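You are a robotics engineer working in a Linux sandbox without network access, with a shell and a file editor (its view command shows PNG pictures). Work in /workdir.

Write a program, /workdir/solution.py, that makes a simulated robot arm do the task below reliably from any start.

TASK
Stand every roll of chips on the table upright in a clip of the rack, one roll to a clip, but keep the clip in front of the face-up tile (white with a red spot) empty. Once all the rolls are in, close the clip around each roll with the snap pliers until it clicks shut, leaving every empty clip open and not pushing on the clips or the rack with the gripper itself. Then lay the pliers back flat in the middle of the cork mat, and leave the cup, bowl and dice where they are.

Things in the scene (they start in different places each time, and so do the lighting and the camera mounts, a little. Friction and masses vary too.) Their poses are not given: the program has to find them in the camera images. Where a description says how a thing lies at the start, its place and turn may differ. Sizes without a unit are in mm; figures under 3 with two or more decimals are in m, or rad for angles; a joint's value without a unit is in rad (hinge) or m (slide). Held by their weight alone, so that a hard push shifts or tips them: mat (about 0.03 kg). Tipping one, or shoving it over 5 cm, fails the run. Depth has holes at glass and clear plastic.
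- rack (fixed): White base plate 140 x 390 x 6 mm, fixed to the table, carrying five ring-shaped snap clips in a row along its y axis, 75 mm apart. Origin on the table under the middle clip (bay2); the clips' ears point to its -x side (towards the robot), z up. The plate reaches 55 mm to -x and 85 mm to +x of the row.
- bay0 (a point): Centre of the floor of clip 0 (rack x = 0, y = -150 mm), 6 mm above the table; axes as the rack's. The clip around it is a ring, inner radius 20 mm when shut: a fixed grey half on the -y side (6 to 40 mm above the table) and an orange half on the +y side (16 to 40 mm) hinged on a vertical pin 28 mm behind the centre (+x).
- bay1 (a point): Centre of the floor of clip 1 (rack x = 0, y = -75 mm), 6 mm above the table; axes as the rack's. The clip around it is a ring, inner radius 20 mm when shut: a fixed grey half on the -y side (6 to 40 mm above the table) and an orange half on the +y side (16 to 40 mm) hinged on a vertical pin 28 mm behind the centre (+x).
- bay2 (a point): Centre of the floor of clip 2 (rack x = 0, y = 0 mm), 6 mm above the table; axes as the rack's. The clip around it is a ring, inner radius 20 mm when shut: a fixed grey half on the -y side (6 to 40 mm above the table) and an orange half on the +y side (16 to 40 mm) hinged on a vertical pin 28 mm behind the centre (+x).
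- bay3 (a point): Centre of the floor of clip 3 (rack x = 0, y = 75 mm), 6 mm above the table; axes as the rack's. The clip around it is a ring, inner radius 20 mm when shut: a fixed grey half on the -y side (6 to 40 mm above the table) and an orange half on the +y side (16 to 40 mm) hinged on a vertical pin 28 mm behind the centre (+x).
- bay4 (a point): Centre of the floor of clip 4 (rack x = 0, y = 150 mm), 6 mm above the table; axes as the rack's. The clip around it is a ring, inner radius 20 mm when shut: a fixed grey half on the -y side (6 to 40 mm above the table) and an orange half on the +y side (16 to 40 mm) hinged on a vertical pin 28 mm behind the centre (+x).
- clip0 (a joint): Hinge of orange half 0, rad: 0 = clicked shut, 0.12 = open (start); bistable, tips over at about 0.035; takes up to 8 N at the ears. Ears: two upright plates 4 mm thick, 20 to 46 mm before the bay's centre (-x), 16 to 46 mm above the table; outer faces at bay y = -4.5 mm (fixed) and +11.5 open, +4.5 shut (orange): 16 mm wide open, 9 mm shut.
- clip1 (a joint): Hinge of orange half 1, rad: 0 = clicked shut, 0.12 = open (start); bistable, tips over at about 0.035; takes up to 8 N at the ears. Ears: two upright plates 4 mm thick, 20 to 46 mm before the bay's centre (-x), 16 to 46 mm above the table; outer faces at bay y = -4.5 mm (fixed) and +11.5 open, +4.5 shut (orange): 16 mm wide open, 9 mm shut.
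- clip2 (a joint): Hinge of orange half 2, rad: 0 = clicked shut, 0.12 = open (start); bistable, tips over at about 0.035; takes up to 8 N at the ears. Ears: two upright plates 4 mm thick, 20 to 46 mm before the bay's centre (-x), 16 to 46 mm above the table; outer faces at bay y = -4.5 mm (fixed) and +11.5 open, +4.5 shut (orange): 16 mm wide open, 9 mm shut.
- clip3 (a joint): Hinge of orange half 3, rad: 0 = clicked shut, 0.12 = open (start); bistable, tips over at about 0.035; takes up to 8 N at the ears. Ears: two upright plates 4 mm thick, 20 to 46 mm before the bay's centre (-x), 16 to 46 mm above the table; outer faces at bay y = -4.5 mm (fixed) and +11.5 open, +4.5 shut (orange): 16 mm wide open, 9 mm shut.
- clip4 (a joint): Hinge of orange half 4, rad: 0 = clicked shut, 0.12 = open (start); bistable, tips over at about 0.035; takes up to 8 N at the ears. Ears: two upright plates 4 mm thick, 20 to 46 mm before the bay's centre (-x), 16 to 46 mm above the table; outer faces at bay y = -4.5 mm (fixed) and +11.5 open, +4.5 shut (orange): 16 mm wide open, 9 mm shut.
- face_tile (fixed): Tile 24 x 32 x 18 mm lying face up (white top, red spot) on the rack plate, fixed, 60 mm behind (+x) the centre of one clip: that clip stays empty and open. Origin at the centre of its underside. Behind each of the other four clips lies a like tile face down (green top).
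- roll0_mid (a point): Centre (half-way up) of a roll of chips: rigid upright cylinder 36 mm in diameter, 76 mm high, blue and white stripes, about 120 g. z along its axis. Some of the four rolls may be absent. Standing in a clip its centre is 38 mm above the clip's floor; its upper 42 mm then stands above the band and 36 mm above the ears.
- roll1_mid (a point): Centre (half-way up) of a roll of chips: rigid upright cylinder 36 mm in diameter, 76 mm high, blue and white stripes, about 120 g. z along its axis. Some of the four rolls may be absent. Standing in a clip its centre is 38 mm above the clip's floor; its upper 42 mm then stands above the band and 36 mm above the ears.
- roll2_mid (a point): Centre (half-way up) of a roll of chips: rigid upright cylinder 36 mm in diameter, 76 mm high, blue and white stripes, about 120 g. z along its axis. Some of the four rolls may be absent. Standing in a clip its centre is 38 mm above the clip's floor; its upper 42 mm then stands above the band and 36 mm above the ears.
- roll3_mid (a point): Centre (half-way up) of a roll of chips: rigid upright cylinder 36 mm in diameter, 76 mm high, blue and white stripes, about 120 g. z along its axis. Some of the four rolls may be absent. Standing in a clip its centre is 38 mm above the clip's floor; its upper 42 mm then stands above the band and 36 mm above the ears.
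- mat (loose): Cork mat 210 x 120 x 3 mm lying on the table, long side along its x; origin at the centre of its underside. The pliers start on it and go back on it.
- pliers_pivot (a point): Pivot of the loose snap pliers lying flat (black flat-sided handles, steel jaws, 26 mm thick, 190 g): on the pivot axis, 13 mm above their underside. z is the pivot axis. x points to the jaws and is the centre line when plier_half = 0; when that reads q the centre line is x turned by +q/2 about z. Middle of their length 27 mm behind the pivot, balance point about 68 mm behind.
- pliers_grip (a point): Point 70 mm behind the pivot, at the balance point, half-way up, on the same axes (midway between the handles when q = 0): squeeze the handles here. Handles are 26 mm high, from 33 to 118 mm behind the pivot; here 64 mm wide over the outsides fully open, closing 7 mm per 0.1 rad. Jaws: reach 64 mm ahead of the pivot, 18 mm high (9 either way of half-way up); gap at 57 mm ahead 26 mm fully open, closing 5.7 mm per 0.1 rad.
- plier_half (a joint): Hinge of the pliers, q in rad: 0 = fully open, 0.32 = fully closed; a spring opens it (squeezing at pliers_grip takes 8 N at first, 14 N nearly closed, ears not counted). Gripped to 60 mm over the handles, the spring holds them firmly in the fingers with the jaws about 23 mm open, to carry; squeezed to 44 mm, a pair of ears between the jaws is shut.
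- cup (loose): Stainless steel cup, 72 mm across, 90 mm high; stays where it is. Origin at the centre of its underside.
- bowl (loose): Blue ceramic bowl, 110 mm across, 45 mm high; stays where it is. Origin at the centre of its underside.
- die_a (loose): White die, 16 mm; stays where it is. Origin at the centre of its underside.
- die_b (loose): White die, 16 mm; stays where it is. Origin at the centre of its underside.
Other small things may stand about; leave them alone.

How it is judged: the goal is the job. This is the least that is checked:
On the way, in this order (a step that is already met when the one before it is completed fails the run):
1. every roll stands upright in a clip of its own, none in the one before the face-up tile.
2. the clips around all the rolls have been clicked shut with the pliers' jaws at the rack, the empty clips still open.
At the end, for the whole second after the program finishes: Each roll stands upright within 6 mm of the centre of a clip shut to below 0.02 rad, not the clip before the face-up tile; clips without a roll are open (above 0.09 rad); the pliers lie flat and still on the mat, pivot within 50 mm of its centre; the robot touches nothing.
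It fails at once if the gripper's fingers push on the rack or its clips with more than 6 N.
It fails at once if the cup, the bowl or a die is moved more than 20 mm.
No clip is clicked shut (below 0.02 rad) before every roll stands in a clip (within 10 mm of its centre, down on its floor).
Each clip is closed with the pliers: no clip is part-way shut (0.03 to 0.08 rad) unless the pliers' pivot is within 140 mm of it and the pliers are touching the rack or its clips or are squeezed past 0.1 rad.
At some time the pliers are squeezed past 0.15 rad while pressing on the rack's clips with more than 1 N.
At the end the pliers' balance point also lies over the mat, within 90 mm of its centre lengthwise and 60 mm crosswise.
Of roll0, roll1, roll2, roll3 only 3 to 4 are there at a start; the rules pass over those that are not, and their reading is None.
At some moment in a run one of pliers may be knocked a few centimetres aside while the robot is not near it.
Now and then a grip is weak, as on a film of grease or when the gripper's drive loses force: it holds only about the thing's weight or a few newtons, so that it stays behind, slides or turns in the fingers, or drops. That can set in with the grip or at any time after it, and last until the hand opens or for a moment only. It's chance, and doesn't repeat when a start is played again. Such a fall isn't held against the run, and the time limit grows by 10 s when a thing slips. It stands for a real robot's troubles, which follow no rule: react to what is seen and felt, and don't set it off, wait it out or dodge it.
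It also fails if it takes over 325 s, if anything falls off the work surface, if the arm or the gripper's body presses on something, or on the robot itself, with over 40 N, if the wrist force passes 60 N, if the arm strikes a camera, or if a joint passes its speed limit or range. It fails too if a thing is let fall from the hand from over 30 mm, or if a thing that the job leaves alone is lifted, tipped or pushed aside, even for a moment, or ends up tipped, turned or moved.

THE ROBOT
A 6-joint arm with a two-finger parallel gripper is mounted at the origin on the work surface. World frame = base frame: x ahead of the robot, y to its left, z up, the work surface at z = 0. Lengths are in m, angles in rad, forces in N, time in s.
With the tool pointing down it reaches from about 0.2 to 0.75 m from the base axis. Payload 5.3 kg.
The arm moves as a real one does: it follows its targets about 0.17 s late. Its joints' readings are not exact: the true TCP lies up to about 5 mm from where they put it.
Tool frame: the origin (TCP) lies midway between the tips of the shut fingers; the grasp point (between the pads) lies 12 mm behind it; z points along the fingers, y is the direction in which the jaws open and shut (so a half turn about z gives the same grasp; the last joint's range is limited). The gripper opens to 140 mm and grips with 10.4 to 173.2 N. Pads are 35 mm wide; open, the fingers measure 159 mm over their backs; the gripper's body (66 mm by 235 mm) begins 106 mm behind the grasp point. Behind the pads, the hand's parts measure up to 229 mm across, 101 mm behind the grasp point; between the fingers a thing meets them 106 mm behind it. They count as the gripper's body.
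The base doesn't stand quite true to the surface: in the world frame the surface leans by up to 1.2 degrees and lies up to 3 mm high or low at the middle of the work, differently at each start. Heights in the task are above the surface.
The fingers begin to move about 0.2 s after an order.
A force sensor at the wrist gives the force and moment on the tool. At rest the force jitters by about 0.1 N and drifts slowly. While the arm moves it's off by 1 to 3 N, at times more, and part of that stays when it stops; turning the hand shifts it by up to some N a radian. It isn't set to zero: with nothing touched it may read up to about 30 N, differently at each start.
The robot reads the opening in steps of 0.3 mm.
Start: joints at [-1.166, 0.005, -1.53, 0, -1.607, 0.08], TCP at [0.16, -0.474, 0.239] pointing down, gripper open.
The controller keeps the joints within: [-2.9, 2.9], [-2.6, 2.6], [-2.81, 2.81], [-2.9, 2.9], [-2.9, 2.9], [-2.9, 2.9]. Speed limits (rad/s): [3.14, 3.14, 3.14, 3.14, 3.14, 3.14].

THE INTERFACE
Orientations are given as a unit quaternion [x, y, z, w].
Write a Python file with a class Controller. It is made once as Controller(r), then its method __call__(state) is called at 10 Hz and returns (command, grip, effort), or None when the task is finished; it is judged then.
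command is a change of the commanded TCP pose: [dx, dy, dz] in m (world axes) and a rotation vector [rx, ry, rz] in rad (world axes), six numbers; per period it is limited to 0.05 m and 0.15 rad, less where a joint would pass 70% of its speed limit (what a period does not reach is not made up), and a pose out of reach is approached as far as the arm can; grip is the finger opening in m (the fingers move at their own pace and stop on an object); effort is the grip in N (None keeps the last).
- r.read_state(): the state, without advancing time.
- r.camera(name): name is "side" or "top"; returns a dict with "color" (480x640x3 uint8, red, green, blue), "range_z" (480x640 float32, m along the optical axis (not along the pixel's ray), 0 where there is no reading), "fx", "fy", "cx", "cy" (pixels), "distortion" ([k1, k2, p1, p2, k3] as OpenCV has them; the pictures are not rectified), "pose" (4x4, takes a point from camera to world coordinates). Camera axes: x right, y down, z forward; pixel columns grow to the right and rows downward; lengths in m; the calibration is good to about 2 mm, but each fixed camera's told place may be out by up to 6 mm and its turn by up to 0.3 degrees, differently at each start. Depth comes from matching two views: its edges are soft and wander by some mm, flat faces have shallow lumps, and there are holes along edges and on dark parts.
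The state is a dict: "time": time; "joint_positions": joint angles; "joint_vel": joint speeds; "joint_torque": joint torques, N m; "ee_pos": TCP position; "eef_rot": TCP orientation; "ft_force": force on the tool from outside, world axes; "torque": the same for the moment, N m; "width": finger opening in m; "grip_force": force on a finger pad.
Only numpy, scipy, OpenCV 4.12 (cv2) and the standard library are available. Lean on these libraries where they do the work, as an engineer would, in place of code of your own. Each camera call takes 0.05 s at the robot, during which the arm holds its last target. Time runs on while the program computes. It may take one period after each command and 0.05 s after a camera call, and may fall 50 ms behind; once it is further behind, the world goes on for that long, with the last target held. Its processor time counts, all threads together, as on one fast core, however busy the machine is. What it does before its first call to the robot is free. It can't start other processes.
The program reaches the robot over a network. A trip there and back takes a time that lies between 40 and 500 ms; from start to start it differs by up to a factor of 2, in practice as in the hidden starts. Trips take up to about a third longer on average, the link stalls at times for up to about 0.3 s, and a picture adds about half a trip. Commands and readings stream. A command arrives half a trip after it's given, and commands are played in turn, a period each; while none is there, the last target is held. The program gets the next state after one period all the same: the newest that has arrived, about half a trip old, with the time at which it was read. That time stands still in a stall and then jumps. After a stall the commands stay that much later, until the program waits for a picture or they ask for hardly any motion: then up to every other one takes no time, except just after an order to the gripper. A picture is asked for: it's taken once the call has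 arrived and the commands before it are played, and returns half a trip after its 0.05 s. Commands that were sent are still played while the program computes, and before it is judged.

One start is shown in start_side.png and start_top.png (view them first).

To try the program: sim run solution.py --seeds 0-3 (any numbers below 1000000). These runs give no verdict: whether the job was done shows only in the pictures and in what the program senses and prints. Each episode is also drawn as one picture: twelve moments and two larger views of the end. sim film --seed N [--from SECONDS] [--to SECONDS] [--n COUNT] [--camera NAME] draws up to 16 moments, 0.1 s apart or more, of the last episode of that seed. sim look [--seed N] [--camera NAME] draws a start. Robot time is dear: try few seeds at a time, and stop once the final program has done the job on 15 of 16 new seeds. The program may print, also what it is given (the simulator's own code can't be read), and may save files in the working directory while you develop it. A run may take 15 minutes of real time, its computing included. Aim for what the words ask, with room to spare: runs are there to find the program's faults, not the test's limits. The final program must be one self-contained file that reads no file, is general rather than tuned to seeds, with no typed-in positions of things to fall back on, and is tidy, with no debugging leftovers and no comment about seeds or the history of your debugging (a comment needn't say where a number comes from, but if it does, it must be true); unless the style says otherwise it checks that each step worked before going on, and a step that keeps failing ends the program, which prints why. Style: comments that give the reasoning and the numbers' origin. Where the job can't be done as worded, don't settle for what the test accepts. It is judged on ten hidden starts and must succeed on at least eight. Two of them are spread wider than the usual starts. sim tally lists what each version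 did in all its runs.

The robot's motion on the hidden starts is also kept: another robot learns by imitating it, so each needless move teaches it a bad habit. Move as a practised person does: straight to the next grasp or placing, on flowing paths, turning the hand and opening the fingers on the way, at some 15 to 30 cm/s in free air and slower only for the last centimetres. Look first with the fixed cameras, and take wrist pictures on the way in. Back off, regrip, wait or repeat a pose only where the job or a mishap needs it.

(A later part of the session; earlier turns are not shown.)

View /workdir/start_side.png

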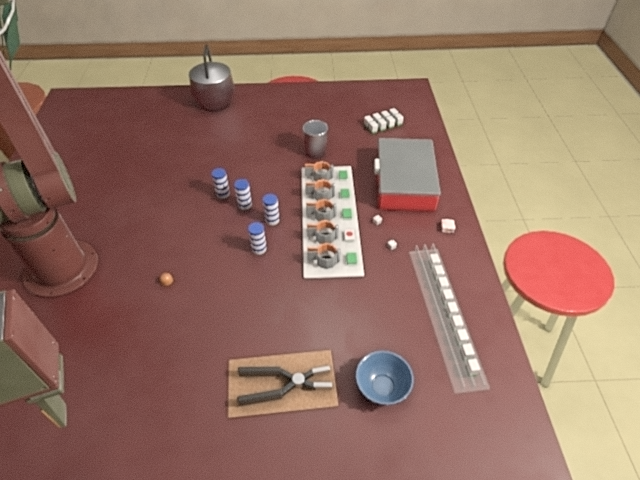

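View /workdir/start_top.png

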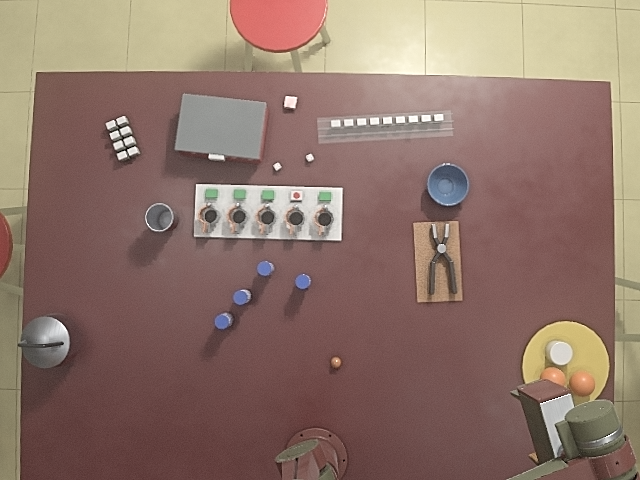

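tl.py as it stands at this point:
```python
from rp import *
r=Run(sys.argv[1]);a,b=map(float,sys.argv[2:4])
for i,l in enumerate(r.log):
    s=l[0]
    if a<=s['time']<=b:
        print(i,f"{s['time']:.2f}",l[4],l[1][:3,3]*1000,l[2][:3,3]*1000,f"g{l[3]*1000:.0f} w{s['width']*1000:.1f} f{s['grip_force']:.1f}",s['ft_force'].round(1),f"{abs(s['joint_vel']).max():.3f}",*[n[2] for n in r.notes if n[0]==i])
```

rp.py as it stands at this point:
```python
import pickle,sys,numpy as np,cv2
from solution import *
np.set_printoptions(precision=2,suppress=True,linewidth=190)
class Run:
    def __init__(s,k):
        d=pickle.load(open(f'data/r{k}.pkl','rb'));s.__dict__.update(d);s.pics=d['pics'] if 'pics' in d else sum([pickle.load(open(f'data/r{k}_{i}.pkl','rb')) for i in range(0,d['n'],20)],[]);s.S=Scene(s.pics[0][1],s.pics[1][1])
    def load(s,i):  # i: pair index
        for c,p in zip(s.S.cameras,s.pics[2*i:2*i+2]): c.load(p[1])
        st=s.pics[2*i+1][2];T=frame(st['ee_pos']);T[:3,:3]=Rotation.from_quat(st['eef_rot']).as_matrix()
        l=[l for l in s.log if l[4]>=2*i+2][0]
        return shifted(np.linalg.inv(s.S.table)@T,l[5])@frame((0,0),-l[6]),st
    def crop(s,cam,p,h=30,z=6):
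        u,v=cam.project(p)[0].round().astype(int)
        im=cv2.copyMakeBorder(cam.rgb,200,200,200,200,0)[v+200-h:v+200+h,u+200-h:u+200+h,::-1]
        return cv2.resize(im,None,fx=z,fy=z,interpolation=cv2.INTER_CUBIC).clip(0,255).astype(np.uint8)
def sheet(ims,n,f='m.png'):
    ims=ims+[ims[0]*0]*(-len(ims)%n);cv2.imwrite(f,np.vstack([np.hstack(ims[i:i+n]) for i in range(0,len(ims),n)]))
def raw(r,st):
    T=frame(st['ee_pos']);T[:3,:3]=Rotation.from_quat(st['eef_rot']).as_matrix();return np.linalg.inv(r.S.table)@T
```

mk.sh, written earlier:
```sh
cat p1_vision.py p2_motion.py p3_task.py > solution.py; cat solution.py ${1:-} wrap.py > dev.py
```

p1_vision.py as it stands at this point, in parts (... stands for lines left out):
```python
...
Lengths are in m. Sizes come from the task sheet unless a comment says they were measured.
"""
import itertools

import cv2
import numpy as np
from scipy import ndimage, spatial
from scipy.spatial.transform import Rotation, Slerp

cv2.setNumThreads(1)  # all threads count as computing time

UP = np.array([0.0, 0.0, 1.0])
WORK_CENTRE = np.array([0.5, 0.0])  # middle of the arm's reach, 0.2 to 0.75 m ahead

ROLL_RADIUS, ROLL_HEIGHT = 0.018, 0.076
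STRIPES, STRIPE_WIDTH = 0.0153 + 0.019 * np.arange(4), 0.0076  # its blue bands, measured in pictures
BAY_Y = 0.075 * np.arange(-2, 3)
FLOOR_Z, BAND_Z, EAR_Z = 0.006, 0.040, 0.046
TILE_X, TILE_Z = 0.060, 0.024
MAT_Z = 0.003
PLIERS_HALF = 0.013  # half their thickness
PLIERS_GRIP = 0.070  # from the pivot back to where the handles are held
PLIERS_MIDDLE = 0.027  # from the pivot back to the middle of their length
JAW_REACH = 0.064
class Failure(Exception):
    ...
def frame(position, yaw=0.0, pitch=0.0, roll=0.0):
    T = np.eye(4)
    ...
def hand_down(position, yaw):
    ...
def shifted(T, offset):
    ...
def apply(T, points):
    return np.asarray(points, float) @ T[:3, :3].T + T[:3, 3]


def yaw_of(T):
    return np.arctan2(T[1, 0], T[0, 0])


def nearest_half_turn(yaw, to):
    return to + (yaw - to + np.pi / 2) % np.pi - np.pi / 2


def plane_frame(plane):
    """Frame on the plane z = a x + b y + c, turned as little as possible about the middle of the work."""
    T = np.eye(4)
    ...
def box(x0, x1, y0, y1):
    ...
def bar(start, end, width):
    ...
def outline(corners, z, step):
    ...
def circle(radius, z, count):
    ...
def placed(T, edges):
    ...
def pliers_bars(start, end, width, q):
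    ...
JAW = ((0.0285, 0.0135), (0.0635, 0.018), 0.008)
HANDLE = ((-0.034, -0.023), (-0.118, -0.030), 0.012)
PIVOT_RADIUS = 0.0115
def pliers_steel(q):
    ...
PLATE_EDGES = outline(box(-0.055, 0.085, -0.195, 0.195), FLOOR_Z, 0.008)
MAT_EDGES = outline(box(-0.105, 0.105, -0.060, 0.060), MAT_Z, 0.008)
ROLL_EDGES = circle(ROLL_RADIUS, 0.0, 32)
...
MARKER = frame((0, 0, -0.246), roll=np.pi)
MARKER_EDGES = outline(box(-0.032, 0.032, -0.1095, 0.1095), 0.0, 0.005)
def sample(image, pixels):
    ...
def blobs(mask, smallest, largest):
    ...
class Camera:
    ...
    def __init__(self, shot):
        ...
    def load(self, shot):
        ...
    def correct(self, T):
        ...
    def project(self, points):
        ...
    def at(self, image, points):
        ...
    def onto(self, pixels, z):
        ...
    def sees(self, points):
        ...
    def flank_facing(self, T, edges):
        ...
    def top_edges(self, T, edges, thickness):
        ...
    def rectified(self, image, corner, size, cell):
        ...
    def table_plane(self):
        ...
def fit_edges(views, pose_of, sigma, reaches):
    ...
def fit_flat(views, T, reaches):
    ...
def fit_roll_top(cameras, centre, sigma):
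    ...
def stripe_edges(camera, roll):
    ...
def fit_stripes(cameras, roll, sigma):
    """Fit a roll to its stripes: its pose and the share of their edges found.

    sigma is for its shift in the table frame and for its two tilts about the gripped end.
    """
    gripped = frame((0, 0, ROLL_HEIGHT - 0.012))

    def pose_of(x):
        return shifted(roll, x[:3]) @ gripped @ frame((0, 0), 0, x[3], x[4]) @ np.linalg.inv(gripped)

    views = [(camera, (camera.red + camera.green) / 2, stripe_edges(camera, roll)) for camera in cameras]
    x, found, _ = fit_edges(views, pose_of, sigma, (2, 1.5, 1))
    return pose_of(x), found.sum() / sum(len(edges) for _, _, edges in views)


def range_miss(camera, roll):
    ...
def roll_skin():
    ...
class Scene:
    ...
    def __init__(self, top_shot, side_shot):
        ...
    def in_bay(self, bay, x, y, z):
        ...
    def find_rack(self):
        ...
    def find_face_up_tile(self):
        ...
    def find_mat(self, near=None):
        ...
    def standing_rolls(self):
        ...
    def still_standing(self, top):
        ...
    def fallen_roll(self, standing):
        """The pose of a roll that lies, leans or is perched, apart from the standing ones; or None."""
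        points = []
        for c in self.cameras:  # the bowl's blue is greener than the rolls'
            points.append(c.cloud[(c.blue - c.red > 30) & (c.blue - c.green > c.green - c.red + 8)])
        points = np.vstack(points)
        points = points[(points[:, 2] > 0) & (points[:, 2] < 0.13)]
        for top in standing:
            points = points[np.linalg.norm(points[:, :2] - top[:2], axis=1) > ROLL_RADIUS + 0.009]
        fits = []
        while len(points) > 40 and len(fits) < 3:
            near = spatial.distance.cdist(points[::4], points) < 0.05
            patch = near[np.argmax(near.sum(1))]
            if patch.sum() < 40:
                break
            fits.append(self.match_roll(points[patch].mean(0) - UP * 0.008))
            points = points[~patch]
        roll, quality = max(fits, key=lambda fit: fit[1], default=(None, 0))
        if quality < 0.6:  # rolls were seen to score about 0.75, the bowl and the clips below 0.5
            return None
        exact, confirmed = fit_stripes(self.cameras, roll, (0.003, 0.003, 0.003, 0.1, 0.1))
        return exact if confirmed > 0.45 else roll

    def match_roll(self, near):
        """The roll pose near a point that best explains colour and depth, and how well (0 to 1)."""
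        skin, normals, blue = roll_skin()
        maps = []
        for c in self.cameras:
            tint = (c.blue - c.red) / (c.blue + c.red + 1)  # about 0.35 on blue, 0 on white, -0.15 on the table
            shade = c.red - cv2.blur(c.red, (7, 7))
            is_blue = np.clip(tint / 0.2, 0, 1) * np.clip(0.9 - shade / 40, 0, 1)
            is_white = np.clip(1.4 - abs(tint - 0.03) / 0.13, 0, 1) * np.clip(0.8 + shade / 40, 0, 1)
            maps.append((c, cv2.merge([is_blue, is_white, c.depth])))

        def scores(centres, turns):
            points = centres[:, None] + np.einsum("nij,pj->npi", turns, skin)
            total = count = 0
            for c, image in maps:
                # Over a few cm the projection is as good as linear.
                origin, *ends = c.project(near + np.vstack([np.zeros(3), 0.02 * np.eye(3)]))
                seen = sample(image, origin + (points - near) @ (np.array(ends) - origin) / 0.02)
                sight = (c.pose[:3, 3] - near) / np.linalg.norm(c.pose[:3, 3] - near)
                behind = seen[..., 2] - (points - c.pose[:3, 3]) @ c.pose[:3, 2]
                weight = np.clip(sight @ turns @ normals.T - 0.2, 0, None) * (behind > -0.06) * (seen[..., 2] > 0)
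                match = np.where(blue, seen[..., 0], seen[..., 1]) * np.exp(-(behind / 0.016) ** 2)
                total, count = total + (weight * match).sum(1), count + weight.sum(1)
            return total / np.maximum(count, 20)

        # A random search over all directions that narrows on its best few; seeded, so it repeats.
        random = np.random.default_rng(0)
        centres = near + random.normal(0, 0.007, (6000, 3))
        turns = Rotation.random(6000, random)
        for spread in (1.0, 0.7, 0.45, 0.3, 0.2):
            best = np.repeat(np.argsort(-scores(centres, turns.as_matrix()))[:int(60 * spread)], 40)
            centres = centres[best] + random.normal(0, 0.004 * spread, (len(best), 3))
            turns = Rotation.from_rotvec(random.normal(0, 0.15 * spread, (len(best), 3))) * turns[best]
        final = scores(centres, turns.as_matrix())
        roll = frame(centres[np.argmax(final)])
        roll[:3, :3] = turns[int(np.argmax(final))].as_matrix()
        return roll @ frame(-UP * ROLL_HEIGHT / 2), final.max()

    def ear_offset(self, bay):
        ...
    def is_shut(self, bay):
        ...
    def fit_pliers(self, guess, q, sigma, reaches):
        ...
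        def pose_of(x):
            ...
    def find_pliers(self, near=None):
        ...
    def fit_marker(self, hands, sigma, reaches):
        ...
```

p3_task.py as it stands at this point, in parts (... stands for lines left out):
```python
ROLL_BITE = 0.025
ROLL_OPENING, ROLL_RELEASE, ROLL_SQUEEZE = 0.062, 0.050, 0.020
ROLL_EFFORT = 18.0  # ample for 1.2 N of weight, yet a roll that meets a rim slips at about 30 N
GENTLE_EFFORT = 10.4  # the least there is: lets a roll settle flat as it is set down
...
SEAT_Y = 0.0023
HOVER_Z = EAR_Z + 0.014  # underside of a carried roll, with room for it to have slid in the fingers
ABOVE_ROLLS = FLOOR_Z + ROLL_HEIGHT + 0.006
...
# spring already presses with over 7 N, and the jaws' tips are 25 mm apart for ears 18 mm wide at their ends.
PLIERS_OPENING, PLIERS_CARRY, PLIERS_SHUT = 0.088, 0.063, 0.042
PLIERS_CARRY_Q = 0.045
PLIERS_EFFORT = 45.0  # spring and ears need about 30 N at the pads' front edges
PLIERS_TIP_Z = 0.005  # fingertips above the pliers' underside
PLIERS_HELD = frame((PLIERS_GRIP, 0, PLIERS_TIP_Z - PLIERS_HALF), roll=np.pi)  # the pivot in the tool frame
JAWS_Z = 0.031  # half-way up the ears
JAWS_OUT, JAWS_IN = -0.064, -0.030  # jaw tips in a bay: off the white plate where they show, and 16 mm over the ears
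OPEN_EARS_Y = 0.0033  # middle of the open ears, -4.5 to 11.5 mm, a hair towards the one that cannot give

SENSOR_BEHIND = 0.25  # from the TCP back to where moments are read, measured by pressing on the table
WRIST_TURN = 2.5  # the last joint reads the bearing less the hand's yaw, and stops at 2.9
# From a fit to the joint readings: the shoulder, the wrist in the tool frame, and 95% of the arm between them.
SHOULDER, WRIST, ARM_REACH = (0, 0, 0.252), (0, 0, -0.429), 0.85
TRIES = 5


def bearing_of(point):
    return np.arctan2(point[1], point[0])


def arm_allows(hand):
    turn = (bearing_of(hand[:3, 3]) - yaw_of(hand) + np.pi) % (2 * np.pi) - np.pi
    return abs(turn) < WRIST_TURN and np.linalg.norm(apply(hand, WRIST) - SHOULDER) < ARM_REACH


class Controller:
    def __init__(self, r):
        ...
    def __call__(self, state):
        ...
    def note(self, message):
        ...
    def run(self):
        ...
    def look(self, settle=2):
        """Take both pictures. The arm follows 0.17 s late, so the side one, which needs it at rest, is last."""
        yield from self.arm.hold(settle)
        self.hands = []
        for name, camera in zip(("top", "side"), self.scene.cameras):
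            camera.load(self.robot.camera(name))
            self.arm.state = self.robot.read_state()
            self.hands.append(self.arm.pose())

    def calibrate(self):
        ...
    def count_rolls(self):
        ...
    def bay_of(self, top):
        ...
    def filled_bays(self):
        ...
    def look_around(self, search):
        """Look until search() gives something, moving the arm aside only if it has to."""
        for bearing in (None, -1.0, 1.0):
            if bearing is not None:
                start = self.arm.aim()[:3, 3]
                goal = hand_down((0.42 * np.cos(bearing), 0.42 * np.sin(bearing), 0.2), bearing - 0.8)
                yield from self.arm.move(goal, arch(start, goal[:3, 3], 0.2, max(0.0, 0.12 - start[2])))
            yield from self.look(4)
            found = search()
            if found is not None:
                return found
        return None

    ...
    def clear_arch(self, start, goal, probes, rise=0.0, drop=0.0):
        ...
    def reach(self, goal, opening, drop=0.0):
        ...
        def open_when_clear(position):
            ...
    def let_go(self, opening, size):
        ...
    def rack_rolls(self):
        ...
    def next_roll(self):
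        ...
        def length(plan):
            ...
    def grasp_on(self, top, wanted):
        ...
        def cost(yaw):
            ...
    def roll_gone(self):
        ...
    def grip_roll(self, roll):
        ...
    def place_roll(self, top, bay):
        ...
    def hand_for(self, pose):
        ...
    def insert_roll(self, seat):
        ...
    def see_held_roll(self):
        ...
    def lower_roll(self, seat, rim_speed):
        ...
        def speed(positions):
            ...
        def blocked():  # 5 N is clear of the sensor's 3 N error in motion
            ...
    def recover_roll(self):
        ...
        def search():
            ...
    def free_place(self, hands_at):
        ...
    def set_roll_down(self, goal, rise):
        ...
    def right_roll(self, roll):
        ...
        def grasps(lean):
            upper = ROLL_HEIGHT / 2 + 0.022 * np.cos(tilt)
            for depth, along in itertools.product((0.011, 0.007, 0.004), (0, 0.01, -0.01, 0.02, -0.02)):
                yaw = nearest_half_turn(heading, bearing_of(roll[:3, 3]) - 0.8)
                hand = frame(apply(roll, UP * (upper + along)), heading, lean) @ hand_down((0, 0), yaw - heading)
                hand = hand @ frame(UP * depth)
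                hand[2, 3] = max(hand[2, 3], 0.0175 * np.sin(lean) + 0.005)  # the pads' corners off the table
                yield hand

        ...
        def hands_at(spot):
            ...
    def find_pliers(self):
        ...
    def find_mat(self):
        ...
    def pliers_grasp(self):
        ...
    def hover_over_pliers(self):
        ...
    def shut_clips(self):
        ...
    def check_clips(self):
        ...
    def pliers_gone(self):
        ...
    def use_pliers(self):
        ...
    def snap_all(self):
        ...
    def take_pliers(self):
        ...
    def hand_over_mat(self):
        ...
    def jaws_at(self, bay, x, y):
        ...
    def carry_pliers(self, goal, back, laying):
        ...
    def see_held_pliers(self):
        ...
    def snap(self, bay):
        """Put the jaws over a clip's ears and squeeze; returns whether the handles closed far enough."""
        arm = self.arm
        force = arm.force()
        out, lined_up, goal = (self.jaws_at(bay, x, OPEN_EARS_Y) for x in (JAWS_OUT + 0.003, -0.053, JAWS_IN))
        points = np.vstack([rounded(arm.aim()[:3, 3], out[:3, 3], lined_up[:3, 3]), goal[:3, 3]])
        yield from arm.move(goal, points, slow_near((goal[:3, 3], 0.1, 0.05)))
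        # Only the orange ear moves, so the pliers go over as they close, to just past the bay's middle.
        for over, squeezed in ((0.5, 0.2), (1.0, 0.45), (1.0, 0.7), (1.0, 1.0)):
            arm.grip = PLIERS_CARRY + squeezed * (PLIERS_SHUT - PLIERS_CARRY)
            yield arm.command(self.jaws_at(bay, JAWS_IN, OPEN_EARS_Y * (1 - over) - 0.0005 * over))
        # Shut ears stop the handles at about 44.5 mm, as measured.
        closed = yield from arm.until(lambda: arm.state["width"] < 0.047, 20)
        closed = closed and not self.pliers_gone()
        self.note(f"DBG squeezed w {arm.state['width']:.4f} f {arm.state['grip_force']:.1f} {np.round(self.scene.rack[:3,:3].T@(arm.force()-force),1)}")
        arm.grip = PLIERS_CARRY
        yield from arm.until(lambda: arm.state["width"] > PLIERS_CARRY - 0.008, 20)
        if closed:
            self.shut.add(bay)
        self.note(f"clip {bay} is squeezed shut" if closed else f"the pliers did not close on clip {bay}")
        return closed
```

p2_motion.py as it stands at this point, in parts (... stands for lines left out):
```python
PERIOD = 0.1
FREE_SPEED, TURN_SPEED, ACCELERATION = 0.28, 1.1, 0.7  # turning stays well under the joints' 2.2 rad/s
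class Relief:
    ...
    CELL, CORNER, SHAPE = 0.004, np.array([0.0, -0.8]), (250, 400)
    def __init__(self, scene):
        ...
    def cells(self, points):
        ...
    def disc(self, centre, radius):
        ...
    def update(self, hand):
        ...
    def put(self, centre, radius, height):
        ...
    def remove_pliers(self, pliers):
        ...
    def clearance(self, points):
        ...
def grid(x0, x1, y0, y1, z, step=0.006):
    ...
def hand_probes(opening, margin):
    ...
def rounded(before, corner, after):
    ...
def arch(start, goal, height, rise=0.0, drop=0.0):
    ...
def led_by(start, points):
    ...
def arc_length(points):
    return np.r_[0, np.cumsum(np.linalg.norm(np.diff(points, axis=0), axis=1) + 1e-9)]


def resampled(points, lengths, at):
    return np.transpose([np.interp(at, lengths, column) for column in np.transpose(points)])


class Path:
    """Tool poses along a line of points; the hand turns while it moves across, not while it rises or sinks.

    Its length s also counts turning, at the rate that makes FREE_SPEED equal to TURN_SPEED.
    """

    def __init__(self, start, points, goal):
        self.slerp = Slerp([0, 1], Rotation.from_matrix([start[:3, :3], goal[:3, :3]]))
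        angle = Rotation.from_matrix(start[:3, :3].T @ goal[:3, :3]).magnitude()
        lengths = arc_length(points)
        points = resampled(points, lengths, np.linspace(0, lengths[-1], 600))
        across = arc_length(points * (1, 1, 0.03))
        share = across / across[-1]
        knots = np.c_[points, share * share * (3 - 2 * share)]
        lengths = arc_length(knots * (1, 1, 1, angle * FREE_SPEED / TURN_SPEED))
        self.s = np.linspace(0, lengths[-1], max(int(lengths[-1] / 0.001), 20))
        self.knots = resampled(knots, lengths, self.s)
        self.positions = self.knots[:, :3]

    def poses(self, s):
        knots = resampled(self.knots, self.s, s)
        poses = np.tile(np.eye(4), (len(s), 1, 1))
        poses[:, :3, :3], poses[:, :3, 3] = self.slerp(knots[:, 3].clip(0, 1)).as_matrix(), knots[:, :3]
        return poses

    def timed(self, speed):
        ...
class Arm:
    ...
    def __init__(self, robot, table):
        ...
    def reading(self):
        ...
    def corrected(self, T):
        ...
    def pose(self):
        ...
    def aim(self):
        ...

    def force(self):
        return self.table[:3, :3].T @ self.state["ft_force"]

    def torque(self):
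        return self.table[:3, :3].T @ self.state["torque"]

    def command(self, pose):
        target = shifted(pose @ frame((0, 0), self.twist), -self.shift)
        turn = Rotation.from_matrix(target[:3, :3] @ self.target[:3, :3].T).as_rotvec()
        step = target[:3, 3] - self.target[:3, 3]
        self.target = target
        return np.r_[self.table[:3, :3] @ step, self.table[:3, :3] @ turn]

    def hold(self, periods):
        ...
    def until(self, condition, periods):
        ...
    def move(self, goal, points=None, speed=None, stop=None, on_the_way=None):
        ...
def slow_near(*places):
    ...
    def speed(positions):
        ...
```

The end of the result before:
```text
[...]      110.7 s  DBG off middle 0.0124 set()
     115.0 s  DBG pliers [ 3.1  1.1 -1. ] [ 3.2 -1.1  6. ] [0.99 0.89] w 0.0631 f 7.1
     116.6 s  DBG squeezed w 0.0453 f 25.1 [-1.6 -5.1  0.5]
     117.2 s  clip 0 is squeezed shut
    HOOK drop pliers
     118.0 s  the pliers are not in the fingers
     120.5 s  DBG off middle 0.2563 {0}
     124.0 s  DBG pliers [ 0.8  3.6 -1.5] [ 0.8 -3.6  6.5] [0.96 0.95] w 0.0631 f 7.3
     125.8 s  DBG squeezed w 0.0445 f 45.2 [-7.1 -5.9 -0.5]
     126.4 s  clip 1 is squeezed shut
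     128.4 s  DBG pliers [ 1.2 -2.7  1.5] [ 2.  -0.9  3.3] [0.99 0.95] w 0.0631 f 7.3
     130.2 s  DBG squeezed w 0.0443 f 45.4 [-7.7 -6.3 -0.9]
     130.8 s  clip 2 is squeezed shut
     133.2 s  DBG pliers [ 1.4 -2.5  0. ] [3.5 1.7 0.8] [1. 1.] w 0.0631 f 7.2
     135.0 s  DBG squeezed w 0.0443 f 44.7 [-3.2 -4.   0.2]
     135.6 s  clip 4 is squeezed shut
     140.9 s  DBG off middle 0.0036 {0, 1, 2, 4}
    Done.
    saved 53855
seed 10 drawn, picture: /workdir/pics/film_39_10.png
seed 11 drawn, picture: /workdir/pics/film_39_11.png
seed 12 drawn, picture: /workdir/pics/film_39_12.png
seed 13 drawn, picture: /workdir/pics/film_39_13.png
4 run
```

```bash
cd /workdir; sim film --seed 13 --from 34 --to 80 --n 16; python3 tl.py 53855 54 68 | cut -c1-130 | awk 'NR%4==0'
```

View /workdir/pics/film_39_10.png

```text
picture: /workdir/pics/part_3_13.png
348 55.74 30 [ 251.91 -290.4   193.67] [ 226.63 -353.93  200.49] g62 w62.0 f0.0 [-3.7 40.5 11.1] 0.002
352 56.16 30 [ 289.98 -194.36  184.02] [ 244.03 -314.43  196.6 ] g62 w62.0 f0.0 [-4.1 38.4 11. ] 0.594
356 56.55 30 [ 325.56 -104.62  175.  ] [ 281.25 -222.12  188.08] g62 w62.0 f0.0 [-3.  41.  10.4] 1.087
360 56.96 30 [360.18 -17.3  165.97] [ 316.45 -132.36  178.85] g62 w62.0 f0.0 [-4.  39.3 11.3] 1.252
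364 57.36 30 [395.41  71.56 154.24] [354.99 -42.83 171.24] g62 w62.0 f0.0 [-2.8 41.3 10.4] 0.983
368 57.72 30 [432.56 165.27 135.47] [383.07  34.75 158.69] g62 w62.0 f0.0 [-4.5 37.9  9.7] 0.643
372 58.12 30 [462.99 242.03  95.15] [419.91 128.67 143.63] g62 w62.0 f0.0 [-4.5 41.3 10.2] 0.720
376 58.54 30 [463.62 243.62  30.33] [456.35 222.09 112.25] g62 w62.0 f0.0 [-4.4 42.7 10.3] 0.534
380 58.92 30 [463.62 243.62  17.22] [465.41 245.21  54.64] g62 w62.0 f0.0 [-4.8 40.5  9.4] 0.226
384 59.37 30 [463.62 243.62  17.22] [463.79 243.61  19.05] g20 w62.0 f0.0 [-5.  40.5  9. ] 0.019
388 59.76 30 [463.62 243.62  25.13] [463.74 243.48  17.87] g20 w35.5 f18.0 [-5.2 40.6 10.2] 0.001
392 60.12 30 [463.62 243.62  44.35] [463.73 243.48  17.88] g20 w35.8 f7.1 [-4.8 40.5  9.9] 0.002
396 60.53 30 [463.19 243.92  75.56] [463.52 242.98  37.9 ] g62 w26.2 f7.6 [-4.7 40.3 18.3] 0.119
400 60.95 30 [463.19 243.92  75.56] [462.19 241.76  70.23] g62 w19.9 f0.0 [-4.1 39.6 11.7] 0.292
404 61.35 30 [463.19 243.92  82.46] [462.72 242.8   75.94] g62 w61.7 f0.0 [-4.6 40.3 10.1] 0.009
408 61.77 30 [463.19 243.92 110.  ] [463.62 244.5   77.36] g62 w62.0 f0.0 [-4.9 39.7  9.6] 0.033
412 62.15 30 [463.19 243.92 110.  ] [463.86 244.93 105.44] g62 w62.0 f0.0 [-4.4 40.1 11.2] 0.091
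416 64.17 32 [463.19 243.92 110.  ] [463.25 243.55 110.37] g62 w62.0 f0.0 [-4.7 40.2 10. ] 0.001
420 66.47 34 [461.62 239.97 150.93] [463.24 243.49 110.36] g62 w62.0 f0.0 [-4.4 40.5  9.4] 0.007
424 66.84 34 [433.22 168.16 199.79] [462.82 242.7  132.11] g62 w62.0 f0.0 [-4.5 40.3  8.7] 0.235
428 67.27 34 [395.62  73.09 200.  ] [445.8  197.33 198.16] g62 w62.0 f0.0 [-4.4 39.8 11.5] 0.577
432 67.67 34 [360.04 -16.88 200.  ] [407.73 102.95 206.79] g62 w62.0 f0.0 [-4.6 40.  10.6] 0.603
```

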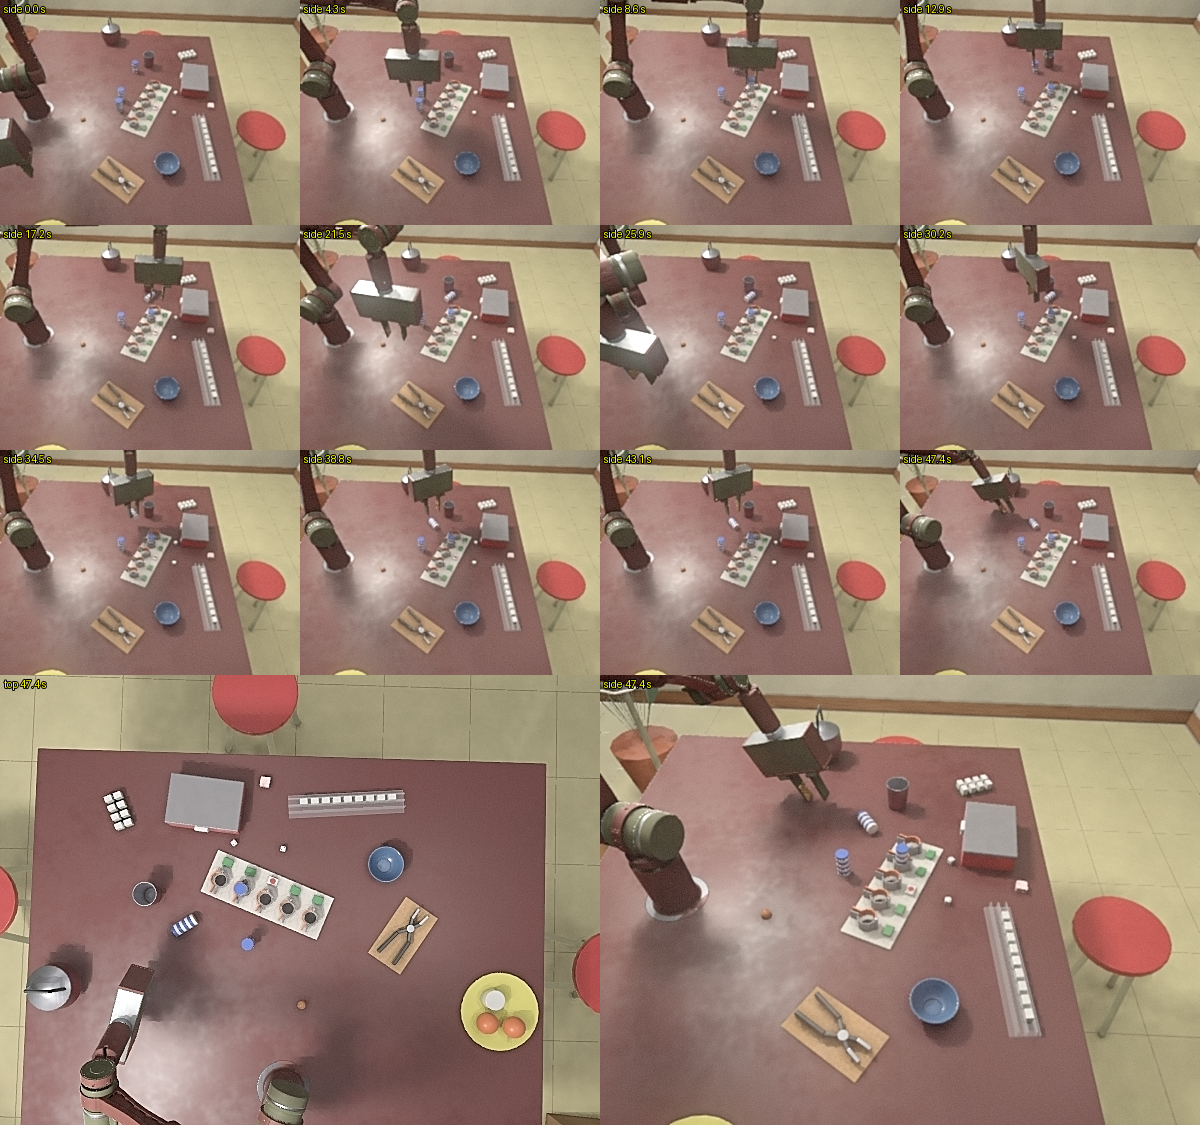

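```bash
cd /workdir; sim film --seed 10 --from 43 --to 47.3 --n 16 | sed 's/.*: //' | xargs -I{} cp {} m.png
```

View /workdir/m.png

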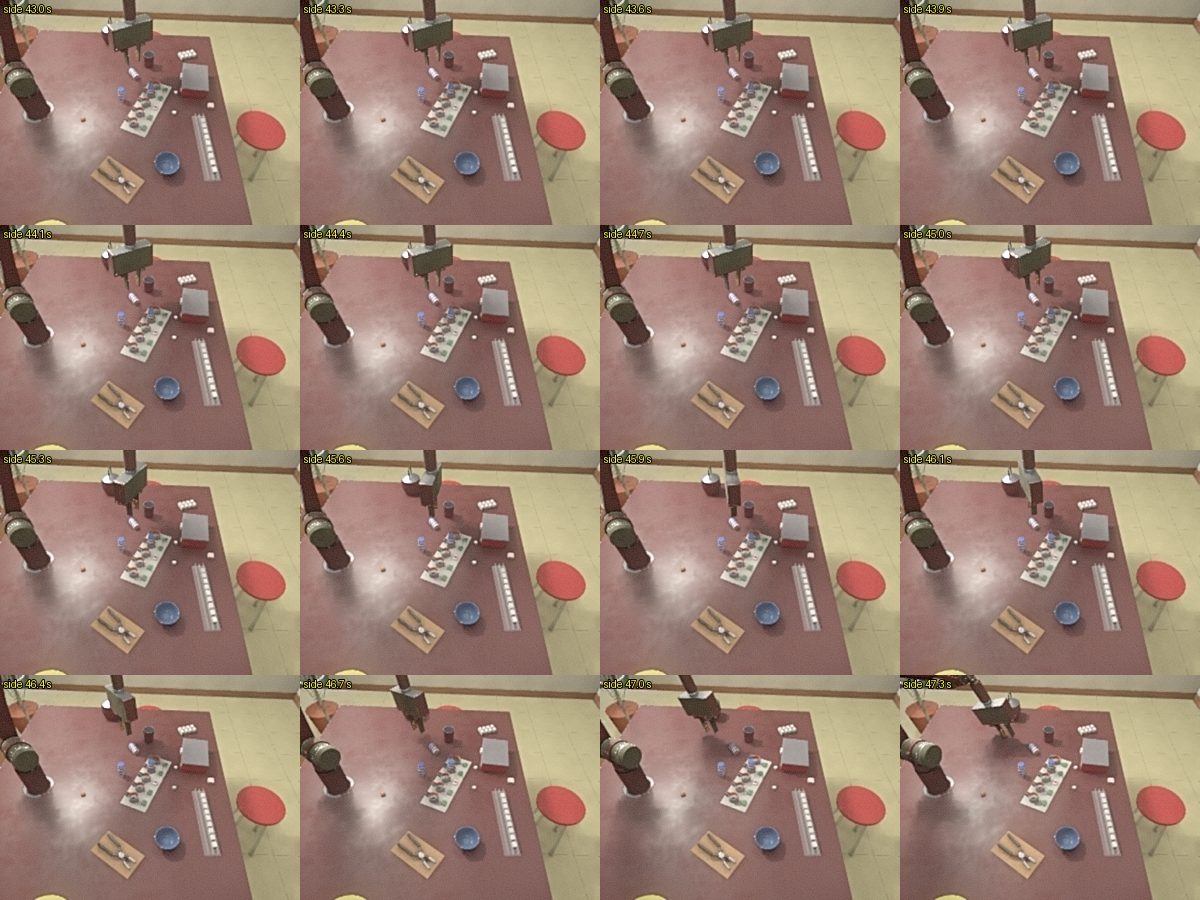

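```bash
cd /workdir; python3 - <<'E'
s=open('p1_vision.py').read()
s=s.replace('''def nearest_half_turn''','''def bearing_of(point):
    return np.arctan2(point[1], point[0])


def nearest_half_turn''')
s=s.replace('''    """Fit a roll to its stripes: its pose and the share of their edges found.
''','''    """Fit a roll to its stripes: its pose, and the share of their edges found in the better view.
''').replace("return pose_of(x), found.sum() / sum(len(edges) for _, _, edges in views)","return pose_of(x), max(found / [len(edges) for _, _, edges in views])")
a=s.index("        fits = []\n        while len(points) > 40");b=s.index("    def match_roll")
s=s[:a]+'''        for _ in range(3):
            if len(points) < 40:
                break
            near = spatial.distance.cdist(points[::4], points) < 0.05
            patch = near[np.argmax(near.sum(1))]
            middle, points = points[patch].mean(0), points[~patch]
            # From the side alone the way it lies is not sure enough to put fingers next to it.
            if patch.sum() < 40 or not self.top.sees(middle + circle(0.03, 0.0, 12)[:, 0] + UP * 0.02).all():
                continue
            roll, quality = self.match_roll(middle - UP * 0.008)
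            if quality > 0.6:  # rolls were seen to score about 0.75, the bowl and the clips below 0.5
                roll, confirmed = fit_stripes(self.cameras, roll, (0.003, 0.003, 0.003, 0.1, 0.1))
                if confirmed > 0.6:
                    return roll
        return None

'''+s[b:]
s=s.replace('''* turns[best]
''','''* turns[best]
            # End for end, with the same four bands, it looks almost the same: both ways stay in the race.
            flipped = np.arange(len(best)) % 3 == 0
            centres[flipped] += turns[flipped].apply(UP * (2 * STRIPES.mean() - ROLL_HEIGHT))
            turns = turns * Rotation.from_rotvec(np.outer(flipped, (np.pi, 0, 0)))
''')
s=s.replace("from scipy.spatial.transform import Rotation, Slerp","from scipy.spatial.transform import Rotation")
open('p1_vision.py','w').write(s)

s=open('p2_motion.py').read()
s=s.replace('''class Path:''','''def turn_and_lean(hand):
    """A tool pose's lean from pointing down (a rotation vector) and its yaw, in the range of the last joint.

    That joint follows the yaw less the arm's bearing and cannot pass half a turn either way.
    """
    upright = Rotation.from_matrix(hand[:3, :3] @ np.diag([1, -1, -1]))
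    _, _, z, w = upright.as_quat()
    bearing = bearing_of(hand[:3, 3])
    yaw = bearing + (2 * np.arctan2(z, w) - bearing + np.pi) % (2 * np.pi) - np.pi
    return np.r_[(Rotation.from_euler("z", -yaw) * upright).as_rotvec()[:2], yaw]


class Path:''')
s=s.replace('''        self.slerp = Slerp([0, 1], Rotation.from_matrix([start[:3, :3], goal[:3, :3]]))
        angle = Rotation.from_matrix(start[:3, :3].T @ goal[:3, :3]).magnitude()
''','''        first, last = turn_and_lean(start), turn_and_lean(goal)
''').replace('''        knots = np.c_[points, share * share * (3 - 2 * share)]
        lengths = arc_length(knots * (1, 1, 1, angle * FREE_SPEED / TURN_SPEED))''','''        knots = np.c_[points, first + np.outer(share * share * (3 - 2 * share), last - first)]
        lengths = arc_length(knots * np.repeat([1, FREE_SPEED / TURN_SPEED], 3))''')
s=s.replace('''        poses[:, :3, :3], poses[:, :3, 3] = self.slerp(knots[:, 3].clip(0, 1)).as_matrix(), knots[:, :3]
''','''        upright = Rotation.from_rotvec(knots[:, 5:] * UP) * Rotation.from_rotvec(knots[:, 3:] * (1, 1, 0))
        poses[:, :3, :3], poses[:, :3, 3] = upright.as_matrix() * (1, -1, -1), knots[:, :3]
''')
s=s.replace('''    def command(self''','''    def resync(self):
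        """At rest: what the controller cut from a command is not made up, so start again from the readings."""
        reading = self.reading()
        apart = np.linalg.norm((reading - self.target)[:3], axis=0)
        if np.abs(self.state["joint_vel"]).max() < 0.005 and (apart[3] > 0.004 or apart[:3].max() > 0.03):
            self.target = reading

    def command(self''')
open('p2_motion.py','w').write(s)

s=open('p3_task.py').read()
s=s.replace('''def bearing_of(point):
    return np.arctan2(point[1], point[0])


''','')
s=s.replace('''    turn = (bearing_of(hand[:3, 3]) - yaw_of(hand) + np.pi) % (2 * np.pi) - np.pi
''','''    turn = turn_and_lean(hand)[2] - bearing_of(hand[:3, 3])
''')
s=s.replace('''            self.hands.append(self.arm.pose())
''','''            self.hands.append(self.arm.pose())
        self.arm.resync()
''')
a=s.index("        for bearing in (None, -1.0, 1.0):");b=s.index("            yield from self.look(4)")
s=s[:a]+'''        # Swung to the left, the arm is out of both cameras' way soonest.
        for bearing in (None, min(bearing_of(self.arm.aim()[:3, 3]) + 0.6, 1.2), -1.0, 1.2):
            if bearing is not None:
                start = self.arm.aim()
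                yaw = bearing + np.clip(turn_and_lean(start)[2] - bearing_of(start[:3, 3]), -1.6, 1.6)
                goal = hand_down((0.42 * np.cos(bearing), 0.42 * np.sin(bearing), 0.2), yaw)
                yield from self.arm.move(goal, arch(start[:3, 3], goal[:3, 3], 0.2, max(0.0, 0.12 - start[2, 3])))
'''+s[b:]
s=s.replace('''            for depth, along in itertools.product((0.011, 0.007, 0.004), (0, 0.01, -0.01, 0.02, -0.02)):
                yaw = nearest_half_turn(heading, bearing_of(roll[:3, 3]) - 0.8)
''','''            bearing = bearing_of(roll[:3, 3])
            yaw = nearest_half_turn(heading, np.clip(turn_and_lean(arm.aim())[2], bearing - 0.8, bearing + 0.8))
            for depth, along in itertools.product((0.011, 0.007, 0.004), (0, 0.01, -0.01, 0.02, -0.02)):
''')
s=s.replace("-0.064, -0.030  # jaw tips in a bay: off the white plate where they show, and 16 mm over the ears","-0.064, -0.032  # jaw tips in a bay: off the white plate where they show, and 14 mm over the ears").replace("- 0.0005 * over","- 0.0008 * over")
open('p3_task.py','w').write(s)
E
sh mk.sh hook_drop.py; cat > b11.py <<'E'
from rp import *
import time
for k in sys.argv[1:]:
  r=Run(k)
  for i in range(3,len(r.pics)//2):
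    T,st=r.load(i)
    if not .06<st['width']<.0625: continue
    s=r.S.standing_rolls();t=time.time();f=r.S.fallen_roll(s);print(k,i,round(st['time']),T[:3,3],len(s),round(time.time()-t,2),None if f is None else (f[:3,3]*1000,f[:3,2]))
E
python3 b11.py 53855 47983;  sim run dev.py --seeds 10,14,15 | grep -v "DBG \(ears\|squ\)"
```

```text
53855 4 18 [0.63 0.23 0.11] 3 0.79 None
53855 5 24 [ 0.23 -0.35  0.2 ] 3 0.46 (array([425.72, 284.6 ,  16.67]), array([0.1 , 0.99, 0.01]))
53855 6 26 [ 0.23 -0.35  0.2 ] 3 0.46 (array([425.37, 284.78,  16.58]), array([0.12, 0.99, 0.01]))
53855 7 38 [0.47 0.23 0.11] 2 0.69 None
53855 8 40 [0.47 0.23 0.11] 2 0.68 None
53855 9 42 [0.47 0.23 0.11] 2 0.67 None
53855 10 44 [0.47 0.23 0.11] 2 0.66 None
53855 11 46 [0.47 0.23 0.11] 2 0.69 None
53855 12 48 [0.47 0.23 0.11] 2 0.66 None
53855 13 53 [ 0.23 -0.35  0.2 ] 3 0.67 (array([478.36, 216.6 ,  16.73]), array([-0.48,  0.88,  0.  ]))
53855 14 55 [ 0.23 -0.35  0.2 ] 3 0.45 (array([478.38, 216.85,  16.31]), array([-0.48,  0.88,  0.02]))
53855 15 63 [0.46 0.24 0.11] 2 0.67 None
53855 16 65 [0.46 0.24 0.11] 2 0.67 None
53855 17 71 [ 0.23 -0.35  0.2 ] 3 0.47 (array([480.96, 219.01,  16.22]), array([-0.49,  0.87,  0.01]))
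53855 18 73 [ 0.23 -0.35  0.2 ] 3 0.66 (array([480.97, 218.96,  16.27]), array([-0.49,  0.87,  0.01]))
53855 19 85 [0.46 0.25 0.11] 3 0.43 None
47983 4 19 [0.6  0.24 0.11] 3 0.27 (array([499.83, 251.5 ,  16.4 ]), array([-0.97, -0.24,  0.01]))
47983 5 21 [0.6  0.24 0.11] 3 0.22 (array([499.74, 251.58,  18.39]), array([-0.97, -0.24,  0.01]))
47983 6 32 [0.47 0.26 0.11] 3 0.22 None
47983 7 34 [0.47 0.26 0.11] 3 0.22 None
47983 8 44 [0.47 0.26 0.11] 4 0.22 None
seed 10: ran (111.61 s, 4.91 s of it while the program computed)
  peaks (forces smoothed over 0.04 s; joint_speed as a share of its limit): {'wrist_N': 21.05, 'joint_speed': 0.7}
  printed:
       0.8 s  3 rolls; clip 2 stays empty
       9.1 s  DBG held [ 1.2 -0.2 -4.3] [0.    0.004] [0.95 0.95 0.95 0.78] -4.3
      11.4 s  a roll stands in clip 3
    HOOK drop roll 1 [-0.03795358  0.17036023  0.11170056]
      16.5 s  the roll is not in the fingers
      24.4 s  a roll is tilted by 90 degrees
      24.4 s  DBG [0.57056608 0.31010264 0.01716626] 0.9298311937811569
       FORCE 33.4 [-4. -2. 15.] [0.472 0.337 0.007] [ 0. -0. -1.] 0.036
       FORCE 33.6 [-5. -2. 21.] [0.473 0.337 0.006] [ 0. -0. -1.] 0.036
      41.5 s  a roll is tilted by 90 degrees
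      41.5 s  DBG [0.49877978 0.30746678 0.01716323] 2.1863595217646496
       FORCE 49.6 [-0. -3. 15.] [0.473 0.336 0.034] [-0.41  0.58 -0.7 ] 0.036
      60.2 s  DBG held [ 0.3  1.  -1.4] [-0.004 -0.013] [0.94 0.94 0.9  0.9 ] -1.6
      62.3 s  a roll stands in clip 4
      65.9 s  the roll is not in the fingers
      76.7 s  DBG held [-0.2  0.3 -0.2] [-0.009 -0.002] [0.89 0.87 0.67 0.67] -0.5
      79.1 s  a roll stands in clip 1
      82.6 s  DBG off middle 0.0126 set()
      88.0 s  DBG pliers [ 4.7 -1.4  0. ] [4.7 1.4 1.1] [1.   0.93] w 0.0631 f 7.0
      90.3 s  clip 1 is squeezed shut
    HOOK drop pliers
      91.2 s  the pliers are not in the fingers
      93.7 s  DBG off middle 0.5159 {1}
      97.3 s  DBG pliers [-0.2  3.2 -0. ] [-0.2 -3.1  1.2] [0.99 0.57] w 0.0631 f 7.3
      99.8 s  clip 3 is squeezed shut
     101.8 s  DBG pliers [2.1 0.2 0. ] [ 1.9 -3.4  1. ] [0.97 0.71] w 0.0631 f 7.3
     104.0 s  clip 4 is squeezed shut
     110.1 s  DBG off middle 0.0062 {1, 3, 4}
    Done.
    saved 54432
seed 14: ran (24.71 s, 1.19 s of it while the program computed)
  peaks (forces smoothed over 0.04 s; joint_speed as a share of its limit): {'wrist_N': 3.76, 'joint_speed': 0.29}
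  printed:
       0.7 s  4 rolls; clip 0 stays empty
       8.6 s  DBG held [ 0.9 -0.3 -5.5] [-0.002  0.006] [0.94 0.92 0.92 0.86] -0.6
       8.6 s  the roll has shifted in the fingers
      10.8 s  a roll stands in clip 2
    HOOK drop roll 3 [-0.01853875  0.14490367  0.11168783]
      15.7 s  the roll is not in the fingers
      22.9 s  a roll is tilted by 90 degrees
      22.9 s  DBG [0.55060626 0.33025034 0.01750393] 0.014254166167659621
    Giving up: there is no room for the fingers round a fallen roll.
    saved 50177
seed 15: ran (108.52 s, 2.86 s of it while the program computed)
  peaks (forces smoothed over 0.04 s; joint_speed as a share of its limit): {'wrist_N': 21.72, 'joint_speed': 0.51}
  printed:
       0.8 s  4 rolls; clip 1 stays empty
       9.5 s  DBG held [ 0.8 -0.4 -2. ] [0.001 0.008] [0.98 0.98 0.98 0.92] -0.3
      11.8 s  a roll stands in clip 2
    HOOK drop roll 0 [-0.08477437  0.12255133  0.10926665]
      16.6 s  the roll is not in the fingers
      20.2 s  a roll is tilted by 91 degrees
      20.2 s  DBG [0.52956258 0.24752527 0.01467722] -3.0012521352661046
      37.0 s  a roll is tilted by 89 degrees
      37.0 s  DBG [0.41896159 0.28056917 0.01556446] 2.2356122915189403
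       FORCE 45.0 [ 1. -4. 14.] [0.397 0.305 0.034] [-0.43  0.56 -0.71] 0.036
       FORCE 45.3 [ 0. -6. 22.] [0.397 0.306 0.033] [-0.43  0.56 -0.71] 0.036
      52.9 s  DBG held [ 1.9 -0.7 -2.4] [-0.002  0.012] [0.98 0.98 0.98 0.9 ] -4.8
      55.1 s  a roll stands in clip 4
      60.6 s  DBG held [ 1.9 -0.8 -3.2] [-0.006  0.013] [0.98 0.98 0.98 0.94] -0.7
      62.9 s  a roll stands in clip 3
      68.3 s  DBG held [-0.9 -0.2 -2.7] [0.002 0.006] [0.98 0.98 0.98 0.75] -4.8
      70.7 s  a roll stands in clip 0
      74.3 s  DBG off middle 0.0246 set()
    HOOK drop pliers
      77.1 s  the pliers are not in the fingers
      79.0 s  DBG off middle 0.0396 set()
      84.4 s  DBG pliers [ 1.4 -0.   0. ] [ 1.4  0.  -3.1] [0.94 0.95] w 0.0631 f 7.2
      86.8 s  clip 0 is squeezed shut
      89.9 s  DBG pliers [ 1.4 -2.2  0. ] [ 2.8  2.2 -4.5] [0.97 0.89] w 0.0631 f 7.2
      92.3 s  clip 2 is squeezed shut
      94.3 s  DBG pliers [ 0.5 -2.5  0. ] [ 3.3  4.7 -3.5] [0.99 0.81] w 0.0631 f 7.2
      97.1 s  clip 3 is squeezed shut
      99.3 s  DBG pliers [ 1.  -0.5 -0. ] [ 4.3  5.3 -2.5] [0.96 0.91] w 0.0631 f 7.2
     101.7 s  clip 4 is squeezed shut
     107.0 s  DBG off middle 0.0034 {0, 2, 3, 4}
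    Done.
    saved 48709
seed 10 drawn, picture: /workdir/pics/film_42_10.png
seed 14 drawn, picture: /workdir/pics/film_42_14.png
seed 15 drawn, picture: /workdir/pics/film_42_15.png
3 run
```

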